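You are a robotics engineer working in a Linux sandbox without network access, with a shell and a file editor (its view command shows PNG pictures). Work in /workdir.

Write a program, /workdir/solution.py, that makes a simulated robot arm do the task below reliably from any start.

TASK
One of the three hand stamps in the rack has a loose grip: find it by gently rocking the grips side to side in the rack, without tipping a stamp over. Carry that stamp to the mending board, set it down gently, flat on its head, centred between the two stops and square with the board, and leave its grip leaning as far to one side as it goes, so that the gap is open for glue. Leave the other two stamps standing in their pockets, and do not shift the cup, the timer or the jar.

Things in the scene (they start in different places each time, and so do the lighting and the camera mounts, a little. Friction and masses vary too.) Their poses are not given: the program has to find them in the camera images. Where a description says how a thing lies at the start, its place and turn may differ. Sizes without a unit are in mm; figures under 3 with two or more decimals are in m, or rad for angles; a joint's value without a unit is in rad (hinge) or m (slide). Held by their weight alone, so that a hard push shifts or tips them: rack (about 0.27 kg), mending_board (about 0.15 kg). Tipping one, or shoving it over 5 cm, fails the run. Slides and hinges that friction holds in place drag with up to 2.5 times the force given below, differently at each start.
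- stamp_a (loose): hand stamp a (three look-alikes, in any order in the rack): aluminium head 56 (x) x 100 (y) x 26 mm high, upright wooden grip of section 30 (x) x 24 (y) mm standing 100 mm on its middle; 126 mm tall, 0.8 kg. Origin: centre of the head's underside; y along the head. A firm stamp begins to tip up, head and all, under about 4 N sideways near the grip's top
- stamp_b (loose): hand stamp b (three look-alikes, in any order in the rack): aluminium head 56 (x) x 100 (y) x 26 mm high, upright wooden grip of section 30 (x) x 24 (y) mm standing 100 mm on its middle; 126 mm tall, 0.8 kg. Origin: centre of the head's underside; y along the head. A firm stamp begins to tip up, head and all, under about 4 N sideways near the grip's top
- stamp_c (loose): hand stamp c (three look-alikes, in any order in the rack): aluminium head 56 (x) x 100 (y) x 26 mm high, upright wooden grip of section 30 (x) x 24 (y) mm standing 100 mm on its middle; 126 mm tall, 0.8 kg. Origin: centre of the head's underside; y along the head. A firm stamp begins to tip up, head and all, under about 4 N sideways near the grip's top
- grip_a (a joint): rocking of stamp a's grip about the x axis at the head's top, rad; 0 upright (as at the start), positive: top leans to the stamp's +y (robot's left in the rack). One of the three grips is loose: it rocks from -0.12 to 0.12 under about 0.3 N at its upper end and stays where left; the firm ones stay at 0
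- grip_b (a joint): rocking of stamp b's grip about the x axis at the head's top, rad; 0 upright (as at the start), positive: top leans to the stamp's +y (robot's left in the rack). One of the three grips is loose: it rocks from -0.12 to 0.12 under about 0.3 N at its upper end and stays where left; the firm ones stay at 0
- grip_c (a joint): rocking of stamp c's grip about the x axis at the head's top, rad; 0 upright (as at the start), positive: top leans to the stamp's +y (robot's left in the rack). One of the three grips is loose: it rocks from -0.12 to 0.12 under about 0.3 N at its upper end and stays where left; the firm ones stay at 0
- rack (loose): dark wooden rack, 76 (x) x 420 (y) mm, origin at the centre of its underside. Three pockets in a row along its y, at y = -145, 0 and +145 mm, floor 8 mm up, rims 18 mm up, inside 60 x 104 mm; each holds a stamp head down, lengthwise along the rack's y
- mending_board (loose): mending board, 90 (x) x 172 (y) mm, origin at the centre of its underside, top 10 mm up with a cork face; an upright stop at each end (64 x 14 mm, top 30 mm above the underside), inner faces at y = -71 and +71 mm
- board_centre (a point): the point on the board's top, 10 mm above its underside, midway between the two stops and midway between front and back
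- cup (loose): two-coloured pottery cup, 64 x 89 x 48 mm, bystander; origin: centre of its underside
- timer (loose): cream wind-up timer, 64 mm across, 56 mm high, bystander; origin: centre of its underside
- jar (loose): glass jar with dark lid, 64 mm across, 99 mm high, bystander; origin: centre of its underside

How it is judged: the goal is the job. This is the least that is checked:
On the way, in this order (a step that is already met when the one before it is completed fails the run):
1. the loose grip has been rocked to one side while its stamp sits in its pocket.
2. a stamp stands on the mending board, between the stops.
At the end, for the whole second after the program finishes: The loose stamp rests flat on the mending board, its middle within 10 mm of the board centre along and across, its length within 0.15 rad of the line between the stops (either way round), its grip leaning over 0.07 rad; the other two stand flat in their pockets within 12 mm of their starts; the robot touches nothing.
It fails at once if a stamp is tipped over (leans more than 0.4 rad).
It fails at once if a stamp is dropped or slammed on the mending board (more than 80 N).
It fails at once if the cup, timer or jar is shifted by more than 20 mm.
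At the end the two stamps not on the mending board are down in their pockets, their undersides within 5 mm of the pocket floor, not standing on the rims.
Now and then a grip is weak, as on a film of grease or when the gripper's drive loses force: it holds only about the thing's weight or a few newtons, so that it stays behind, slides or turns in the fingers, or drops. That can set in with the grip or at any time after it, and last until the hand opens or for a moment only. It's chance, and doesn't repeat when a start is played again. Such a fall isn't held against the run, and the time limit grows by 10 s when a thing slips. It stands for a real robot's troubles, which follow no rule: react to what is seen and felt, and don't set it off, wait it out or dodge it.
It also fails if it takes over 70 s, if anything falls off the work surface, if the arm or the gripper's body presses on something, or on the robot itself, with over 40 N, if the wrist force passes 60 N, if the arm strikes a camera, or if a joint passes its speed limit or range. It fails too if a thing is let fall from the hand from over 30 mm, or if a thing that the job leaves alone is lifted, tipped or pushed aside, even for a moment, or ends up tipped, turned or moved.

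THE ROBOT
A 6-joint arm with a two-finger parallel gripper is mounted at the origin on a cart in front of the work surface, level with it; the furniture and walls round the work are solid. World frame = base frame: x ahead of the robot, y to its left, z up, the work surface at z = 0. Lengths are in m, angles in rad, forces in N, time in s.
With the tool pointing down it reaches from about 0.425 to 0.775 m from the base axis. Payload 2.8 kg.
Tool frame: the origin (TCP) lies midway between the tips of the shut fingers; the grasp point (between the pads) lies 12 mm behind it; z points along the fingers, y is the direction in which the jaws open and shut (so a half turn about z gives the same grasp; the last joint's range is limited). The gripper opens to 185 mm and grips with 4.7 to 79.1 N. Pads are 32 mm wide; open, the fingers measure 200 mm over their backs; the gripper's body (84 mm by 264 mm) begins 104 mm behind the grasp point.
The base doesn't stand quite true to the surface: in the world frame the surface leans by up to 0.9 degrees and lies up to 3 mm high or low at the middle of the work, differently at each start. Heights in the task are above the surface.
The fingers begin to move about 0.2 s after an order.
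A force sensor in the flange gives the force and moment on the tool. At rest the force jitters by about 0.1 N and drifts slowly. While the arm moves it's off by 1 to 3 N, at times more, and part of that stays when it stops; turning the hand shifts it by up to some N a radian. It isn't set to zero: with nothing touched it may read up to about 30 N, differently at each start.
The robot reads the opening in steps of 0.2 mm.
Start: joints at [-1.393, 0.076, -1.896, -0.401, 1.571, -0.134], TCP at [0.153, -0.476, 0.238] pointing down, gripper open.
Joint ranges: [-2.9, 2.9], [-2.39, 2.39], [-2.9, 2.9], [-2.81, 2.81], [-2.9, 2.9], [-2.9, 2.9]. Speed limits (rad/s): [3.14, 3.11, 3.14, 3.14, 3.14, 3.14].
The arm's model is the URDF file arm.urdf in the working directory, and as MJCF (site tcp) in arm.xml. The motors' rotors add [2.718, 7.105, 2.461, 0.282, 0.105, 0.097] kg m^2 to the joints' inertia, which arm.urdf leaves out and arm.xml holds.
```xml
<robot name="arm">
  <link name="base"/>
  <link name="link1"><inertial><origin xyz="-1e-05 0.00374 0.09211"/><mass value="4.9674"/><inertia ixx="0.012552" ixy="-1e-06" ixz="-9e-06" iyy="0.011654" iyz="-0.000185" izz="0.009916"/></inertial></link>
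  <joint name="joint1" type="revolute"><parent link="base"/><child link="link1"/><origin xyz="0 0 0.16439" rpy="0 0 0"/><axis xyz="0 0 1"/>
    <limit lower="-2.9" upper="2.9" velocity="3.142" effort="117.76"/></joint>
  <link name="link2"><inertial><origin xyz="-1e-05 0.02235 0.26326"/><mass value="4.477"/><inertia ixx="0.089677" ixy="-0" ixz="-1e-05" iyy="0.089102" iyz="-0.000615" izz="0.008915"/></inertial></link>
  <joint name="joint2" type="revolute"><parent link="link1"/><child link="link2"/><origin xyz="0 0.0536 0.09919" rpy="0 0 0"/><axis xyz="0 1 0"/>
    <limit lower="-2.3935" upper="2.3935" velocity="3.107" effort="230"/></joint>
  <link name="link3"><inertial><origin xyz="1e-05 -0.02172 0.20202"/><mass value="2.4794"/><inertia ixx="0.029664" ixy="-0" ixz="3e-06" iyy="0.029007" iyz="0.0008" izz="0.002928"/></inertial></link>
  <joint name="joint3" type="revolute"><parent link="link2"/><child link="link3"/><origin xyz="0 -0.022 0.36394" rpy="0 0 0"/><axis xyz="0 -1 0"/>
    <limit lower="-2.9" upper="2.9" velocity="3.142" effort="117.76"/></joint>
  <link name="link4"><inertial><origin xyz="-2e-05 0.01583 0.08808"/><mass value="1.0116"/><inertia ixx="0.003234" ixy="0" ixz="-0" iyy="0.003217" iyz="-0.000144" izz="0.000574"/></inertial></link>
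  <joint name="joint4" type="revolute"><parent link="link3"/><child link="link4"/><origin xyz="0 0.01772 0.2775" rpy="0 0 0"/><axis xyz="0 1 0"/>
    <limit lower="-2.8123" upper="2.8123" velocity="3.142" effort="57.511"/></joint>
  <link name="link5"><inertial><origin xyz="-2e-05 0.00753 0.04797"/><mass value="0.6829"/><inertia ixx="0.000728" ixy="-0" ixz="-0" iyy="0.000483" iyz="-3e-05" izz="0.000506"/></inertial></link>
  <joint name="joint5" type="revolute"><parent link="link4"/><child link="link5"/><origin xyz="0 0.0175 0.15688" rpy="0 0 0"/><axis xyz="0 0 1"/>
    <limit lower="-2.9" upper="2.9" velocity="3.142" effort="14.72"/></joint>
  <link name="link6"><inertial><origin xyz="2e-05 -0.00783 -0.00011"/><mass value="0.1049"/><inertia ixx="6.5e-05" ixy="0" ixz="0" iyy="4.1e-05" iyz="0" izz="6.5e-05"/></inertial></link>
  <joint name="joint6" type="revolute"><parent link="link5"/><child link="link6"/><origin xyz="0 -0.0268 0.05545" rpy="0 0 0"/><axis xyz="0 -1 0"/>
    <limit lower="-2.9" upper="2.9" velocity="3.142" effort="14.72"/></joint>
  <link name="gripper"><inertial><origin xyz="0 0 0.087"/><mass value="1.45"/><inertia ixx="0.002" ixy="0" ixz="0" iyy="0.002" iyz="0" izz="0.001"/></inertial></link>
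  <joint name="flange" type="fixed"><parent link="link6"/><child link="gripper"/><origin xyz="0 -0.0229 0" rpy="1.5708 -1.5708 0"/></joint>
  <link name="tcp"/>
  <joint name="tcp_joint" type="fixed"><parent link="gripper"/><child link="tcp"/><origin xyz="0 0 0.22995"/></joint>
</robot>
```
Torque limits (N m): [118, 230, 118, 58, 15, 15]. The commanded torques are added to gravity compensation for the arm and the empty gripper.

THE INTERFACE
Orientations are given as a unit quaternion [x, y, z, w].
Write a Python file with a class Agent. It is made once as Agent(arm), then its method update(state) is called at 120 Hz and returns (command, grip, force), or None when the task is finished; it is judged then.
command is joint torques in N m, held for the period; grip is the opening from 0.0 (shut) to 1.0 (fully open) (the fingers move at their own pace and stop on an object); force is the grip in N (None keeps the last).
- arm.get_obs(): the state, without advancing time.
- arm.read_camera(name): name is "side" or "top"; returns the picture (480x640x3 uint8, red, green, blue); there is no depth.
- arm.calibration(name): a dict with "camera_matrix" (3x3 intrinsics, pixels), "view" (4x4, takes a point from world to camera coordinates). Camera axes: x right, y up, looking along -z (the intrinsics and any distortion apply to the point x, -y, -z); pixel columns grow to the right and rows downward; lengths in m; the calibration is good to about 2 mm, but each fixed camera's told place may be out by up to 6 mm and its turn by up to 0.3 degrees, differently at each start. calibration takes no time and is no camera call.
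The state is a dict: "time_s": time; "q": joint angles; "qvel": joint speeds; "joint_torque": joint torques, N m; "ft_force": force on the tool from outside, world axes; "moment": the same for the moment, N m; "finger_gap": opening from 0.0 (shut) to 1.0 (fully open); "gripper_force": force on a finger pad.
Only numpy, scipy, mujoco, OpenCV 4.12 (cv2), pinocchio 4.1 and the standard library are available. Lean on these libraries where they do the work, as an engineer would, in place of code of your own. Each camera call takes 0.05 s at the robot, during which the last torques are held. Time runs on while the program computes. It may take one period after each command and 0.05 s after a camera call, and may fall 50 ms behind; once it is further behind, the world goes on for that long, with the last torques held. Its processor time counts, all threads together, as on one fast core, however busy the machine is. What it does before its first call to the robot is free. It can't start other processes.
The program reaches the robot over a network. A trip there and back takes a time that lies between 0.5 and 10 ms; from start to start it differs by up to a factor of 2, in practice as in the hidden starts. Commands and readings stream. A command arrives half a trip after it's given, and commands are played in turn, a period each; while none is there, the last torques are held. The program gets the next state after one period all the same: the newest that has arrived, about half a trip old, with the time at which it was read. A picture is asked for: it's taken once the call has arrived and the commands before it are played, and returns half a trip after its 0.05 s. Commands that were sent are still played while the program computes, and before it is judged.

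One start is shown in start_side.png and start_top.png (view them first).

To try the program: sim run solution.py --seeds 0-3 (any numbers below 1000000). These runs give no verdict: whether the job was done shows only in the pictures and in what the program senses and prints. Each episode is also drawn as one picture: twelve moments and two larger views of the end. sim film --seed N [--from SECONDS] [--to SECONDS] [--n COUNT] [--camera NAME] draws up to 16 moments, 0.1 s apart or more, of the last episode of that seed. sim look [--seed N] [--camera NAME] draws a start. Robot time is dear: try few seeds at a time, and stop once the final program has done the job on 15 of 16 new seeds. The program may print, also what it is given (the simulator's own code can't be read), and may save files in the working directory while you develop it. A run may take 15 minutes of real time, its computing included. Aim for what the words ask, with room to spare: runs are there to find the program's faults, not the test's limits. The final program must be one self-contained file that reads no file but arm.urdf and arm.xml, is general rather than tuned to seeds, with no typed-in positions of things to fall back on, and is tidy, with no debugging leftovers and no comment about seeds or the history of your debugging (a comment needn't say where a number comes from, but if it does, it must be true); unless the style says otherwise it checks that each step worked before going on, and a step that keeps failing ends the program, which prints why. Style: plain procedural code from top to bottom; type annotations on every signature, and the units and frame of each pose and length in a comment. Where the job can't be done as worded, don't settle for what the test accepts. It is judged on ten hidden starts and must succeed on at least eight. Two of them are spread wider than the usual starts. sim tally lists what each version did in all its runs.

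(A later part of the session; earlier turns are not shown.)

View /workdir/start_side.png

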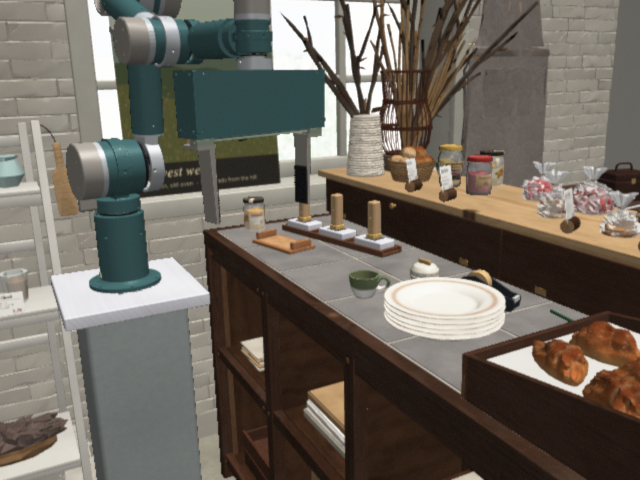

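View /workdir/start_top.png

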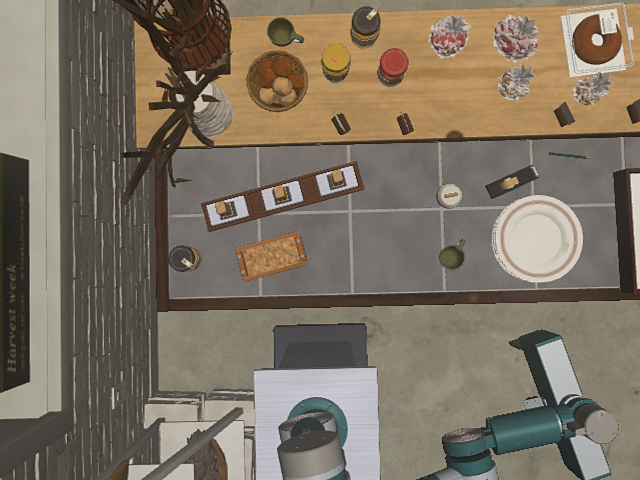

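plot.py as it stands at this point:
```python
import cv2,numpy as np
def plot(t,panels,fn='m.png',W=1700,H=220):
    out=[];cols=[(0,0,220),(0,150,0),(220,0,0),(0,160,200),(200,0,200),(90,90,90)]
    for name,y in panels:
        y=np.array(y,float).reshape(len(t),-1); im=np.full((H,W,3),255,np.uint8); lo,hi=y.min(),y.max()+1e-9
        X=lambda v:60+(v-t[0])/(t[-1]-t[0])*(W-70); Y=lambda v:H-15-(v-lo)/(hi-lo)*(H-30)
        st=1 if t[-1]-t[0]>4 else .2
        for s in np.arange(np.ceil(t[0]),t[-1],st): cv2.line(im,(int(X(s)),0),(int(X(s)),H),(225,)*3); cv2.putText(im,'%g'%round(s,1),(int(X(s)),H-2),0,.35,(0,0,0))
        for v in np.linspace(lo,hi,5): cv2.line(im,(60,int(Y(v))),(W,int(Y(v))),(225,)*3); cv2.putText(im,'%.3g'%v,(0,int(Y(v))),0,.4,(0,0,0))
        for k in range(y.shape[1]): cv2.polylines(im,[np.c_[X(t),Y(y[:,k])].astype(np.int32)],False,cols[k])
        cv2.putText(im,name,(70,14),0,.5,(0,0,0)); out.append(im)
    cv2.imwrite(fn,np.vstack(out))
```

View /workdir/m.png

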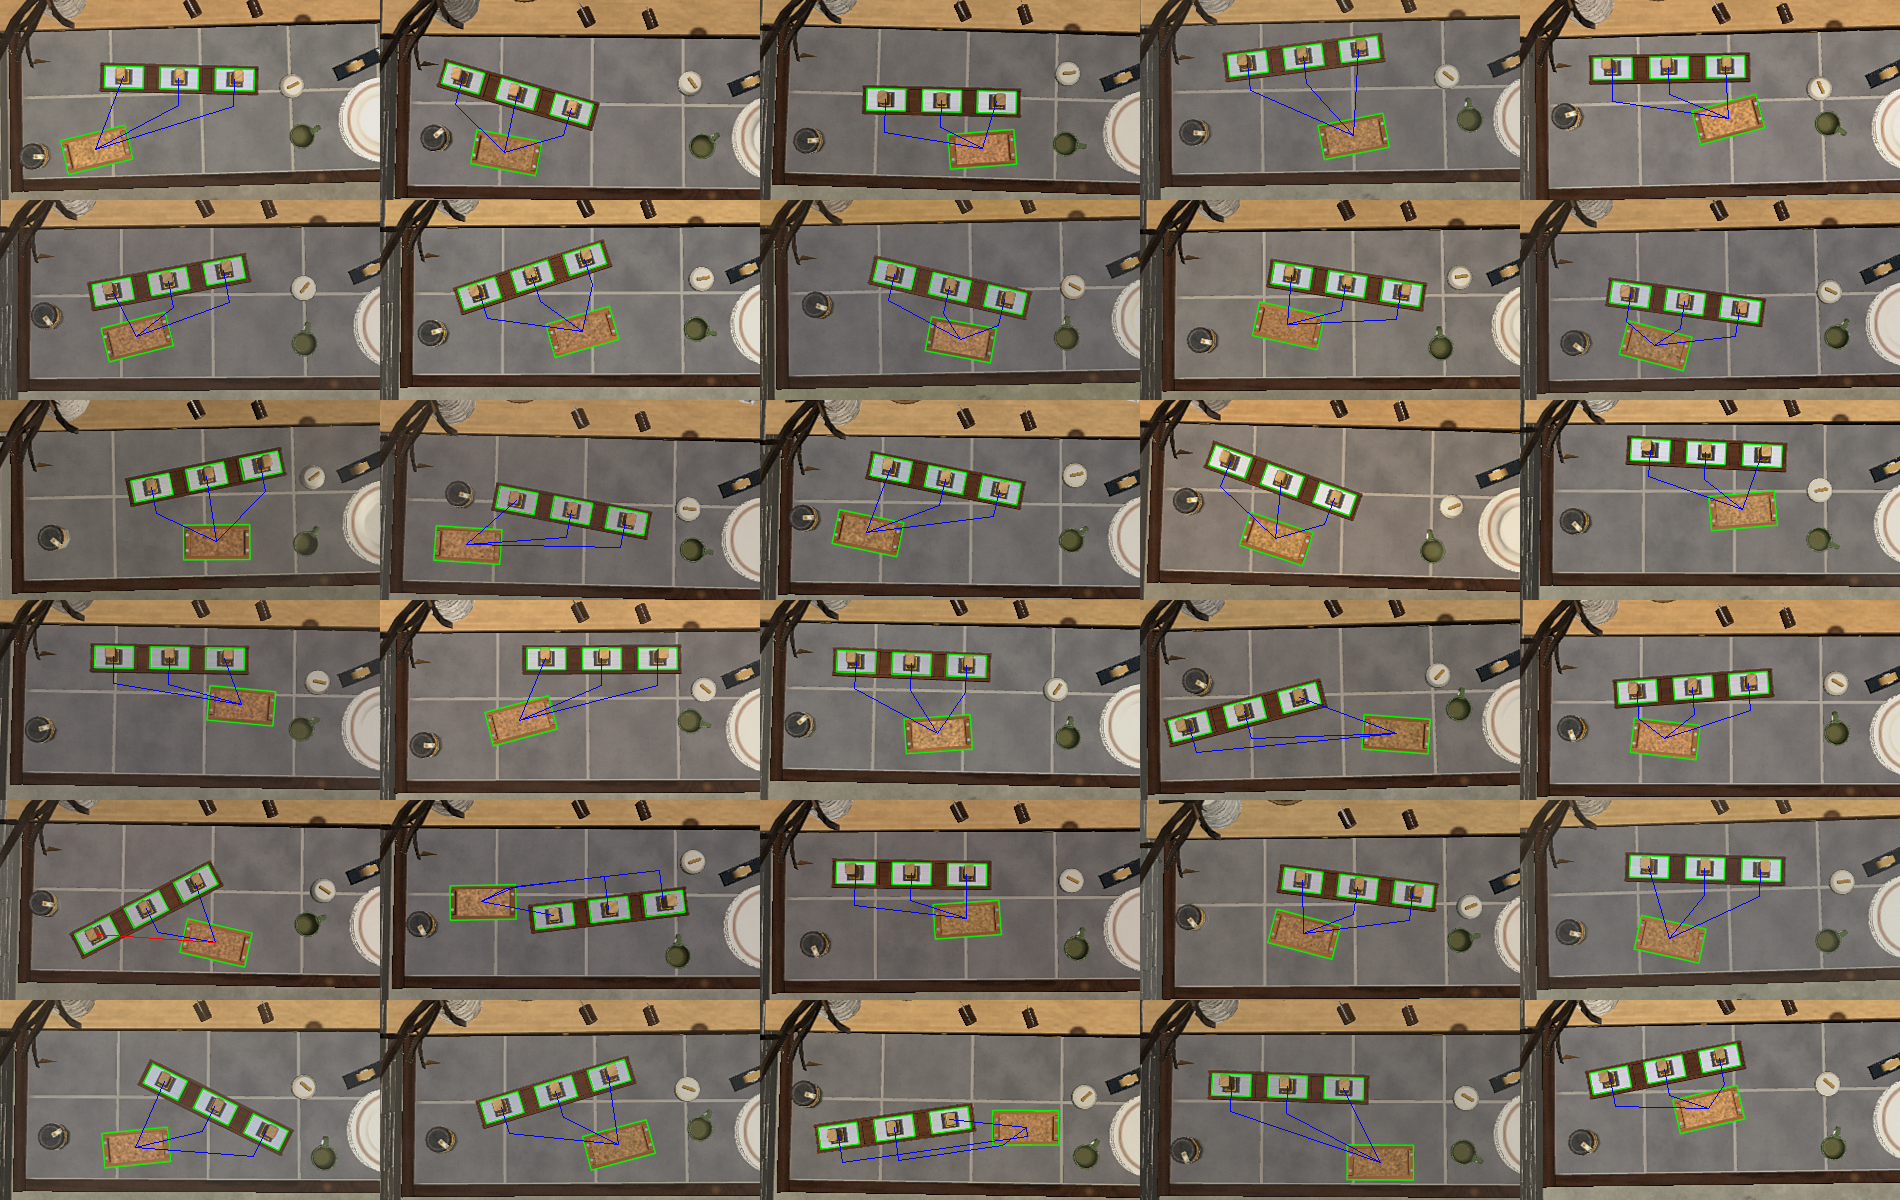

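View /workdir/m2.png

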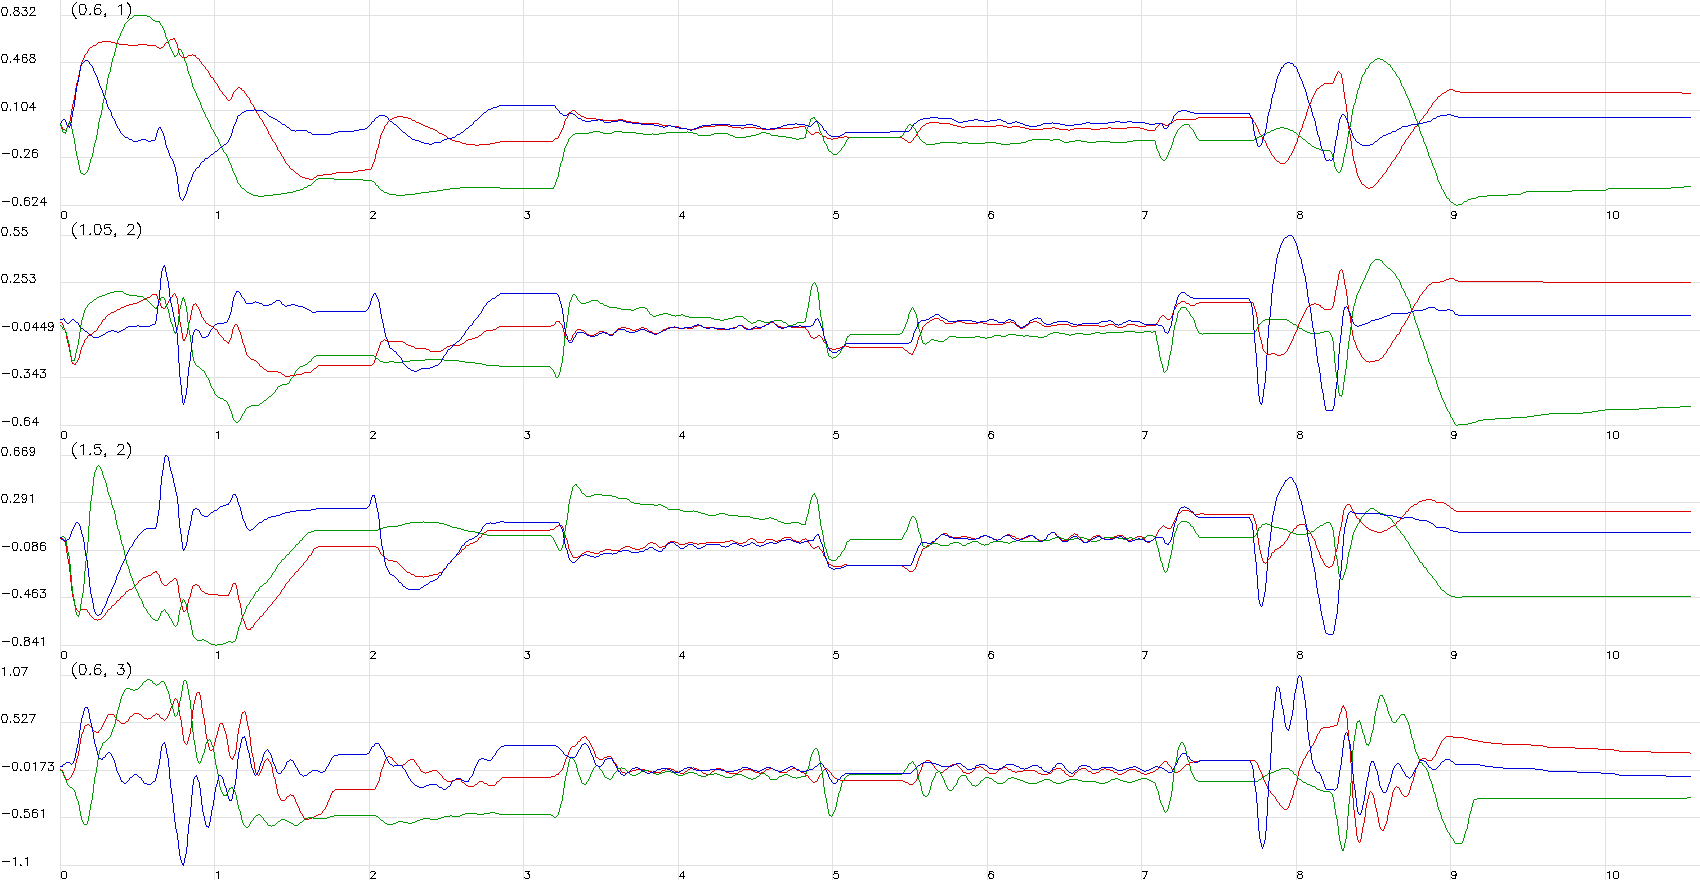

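```bash
cd /workdir; cat > logtail.py <<'E'

import pickle as _pk
_Base=Agent
class _Arm:
    def __init__(s,a): s.a=a; s.pics=[]
    def calibration(s,n): return s.a.calibration(n)
    def read_camera(s,n):
        im=s.a.read_camera(n); s.pics.append((n,im,s.a.calibration(n))); return im
class Agent(_Base):
    def __init__(s,arm): s.A=_Arm(arm); _Base.__init__(s,s.A); s.L=[]
    def update(s,st):
        c=_Base.update(s,st); r=s.robot
        g=s.steps; names=[]
        while g is not None and hasattr(g,'gi_code'): names.append(g.gi_code.co_name); g=g.gi_yieldfrom
        if not s.L:
            s.fn='data/log_%06d.pkl'%(int(abs(s.A.calibration('top')['view'][0,3])*1e8)%10**6); print(s.fn); s.f=open(s.fn,'wb'); s.n=0
        s.L.append(dict(st,p=r.pose.copy(),fr=r.friction.copy(),ph='/'.join(names[1:])))
        if c is None or len(s.L)%12==0:
            _pk.dump((s.L[s.n:],s.A.pics),s.f); s.f.flush(); s.n=len(s.L); s.A.pics=[]
        return c
E
cat > an.py <<'E'
import sys,pickle,numpy as np,solution as S
from plot import plot
def load(n):
    f=open(f'data/log_{n}.pkl','rb');L=[];P=[]
    while 1:
        try: a,b=pickle.load(f);L+=a;P+=b
        except EOFError: return L,P
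if __name__=='__main__':
    L,P=load(sys.argv[1])
    if len(sys.argv)>2: L=[l for l in L if float(sys.argv[2])<=l['time_s']<=float(sys.argv[3])]
    g=lambda k:np.array([l[k] for l in L]);r=S.Agent(None).robot;x=np.array([S.kinematics(r,q)[0] for q in g('q')]);t=g('time_s')
    print([(round(l['time_s'],2),l['ph'].split('/',1)[-1]) for i,l in enumerate(L) if i==0 or l['ph']!=L[i-1]['ph']]);print(L[-1]['fr'])
    plot(t,[('p',(x-x[-1])*1e3),('xerr',(x-g('p')[:,:3])*1e3),('F',g('ft_force')-g('ft_force')[0]),('M/.23',(g('moment')-g('moment')[:5].mean(0))/.23),('gap',g('finger_gap').clip(0,.4)*185),('gf',g('gripper_force'))])
E
cat solution.py logtail.py > dev.py; sim run dev.py --seeds 0-1
```

```text
seed 0: ran (27.17 s, 0.12 s of it while the program computed)
  peaks (forces smoothed over 0.04 s; joint_speed as a share of its limit): {'wrist_N': 8.49, 'joint_speed': 0.39}
  printed:
    data/log_183023.pkl
    [ 0.00393187 -0.00124113]
    stamp 1 from the right: 19.3 mm of play
    [0.00407738 0.0011812 ]
    0.02392231010943764 [-4.38001636e-02 -7.08895354e-02  8.45129470e+00 -1.01657905e-02
     -1.13565239e-02  7.76493654e-03]
    True [ 0.45305202 -0.11371711  0.06506457 -0.28997058] [array([ 0.53429024, -0.21284093, -0.06      ]), array([ 0.45273872, -0.11359242, -0.29      ])]
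    0.009400981012020526
    [ 3.35876633e-04 -2.98890008e-05  2.94245433e-05]
seed 1: ran (41.3 s, 0.12 s of it while the program computed)
  peaks (forces smoothed over 0.04 s; joint_speed as a share of its limit): {'wrist_N': 9.08, 'joint_speed': 0.48}
  printed:
    data/log_753138.pkl
    [-0.0037166  0.0071545]
    stamp 1 from the right: -0.2 mm of play
    stamp 2 from the right: -0.1 mm of play
    stamp 3 from the right: 20.1 mm of play
    [-0.00373101  0.0067884 ]
    0.02392231010943764 [ 2.84793823e-01  2.11127303e-01  9.05180910e+00 -1.76483873e-03
     -4.17081490e-02  3.39450482e-03]
    True [ 0.49666849 -0.15923817  0.06615092 -0.1300148 ] [array([ 0.55452446,  0.26238337, -0.03934199]), array([ 0.49610303, -0.15907298, -0.13      ])]
    0.010131561295354207
    [ 5.82117614e-04  9.09504382e-04 -1.48025181e-05]
seed 0 drawn, picture: /workdir/pics/film_9_0.png
seed 1 drawn, picture: /workdir/pics/film_9_1.png
2 run
```

```bash
cd /workdir; python3 an.py 753138 2 23; cp m.png m2.png;  python3 an.py 753138 22 39
```

View /workdir/pics/film_9_1.png

View /workdir/m2.png

View /workdir/m.png

```text
[(2.0, 'wait'), (2.09, 'travel/move'), (2.44, 'straddle/wait'), (2.59, 'straddle/move'), (3.48, 'push_grip/move'), (3.78, 'push_grip/wait'), (4.03, 'push_grip'), (4.96, 'push_grip/move'), (5.63, 'push_grip/wait'), (5.88, 'push_grip'), (6.58, 'push_grip/move'), (6.88, 'travel/move'), (8.24, 'straddle/wait'), (8.39, 'straddle/move'), (9.28, 'push_grip/move'), (9.58, 'push_grip/wait'), (9.83, 'push_grip'), (11.0, 'push_grip/move'), (11.68, 'push_grip/wait'), (11.93, 'push_grip'), (12.63, 'push_grip/move'), (12.93, 'travel/move'), (14.29, 'straddle/wait'), (14.44, 'straddle/move'), (15.33, 'push_grip/move'), (15.63, 'push_grip/wait'), (15.88, 'push_grip'), (18.68, 'push_grip/move'), (19.35, 'push_grip/wait'), (19.6, 'push_grip')]
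[ 5.22030389 10.32649306  6.80363852  2.61149138  0.60506863  0.70881819]
[(22.0, 'push_grip'), (23.68, 'push_grip/move'), (23.98, 'wait'), (24.57, 'move'), (24.88, 'straddle/wait'), (25.02, 'straddle/move'), (25.88, 'wait'), (26.08, 'set_fingers/wait'), (26.68, 'move'), (27.6, 'wait'), (27.8, 'move'), (32.67, 'lower_until_supported'), (33.52, 'set_fingers/wait'), (34.22, 'move'), (34.72, 'move'), (35.22, 'wait'), (35.47, 'push_grip'), (37.72, 'move'), (38.02, 'move')]
[ 4.48380463 10.43995268  6.52203917  2.62863848  0.60836491  0.68477676]
```

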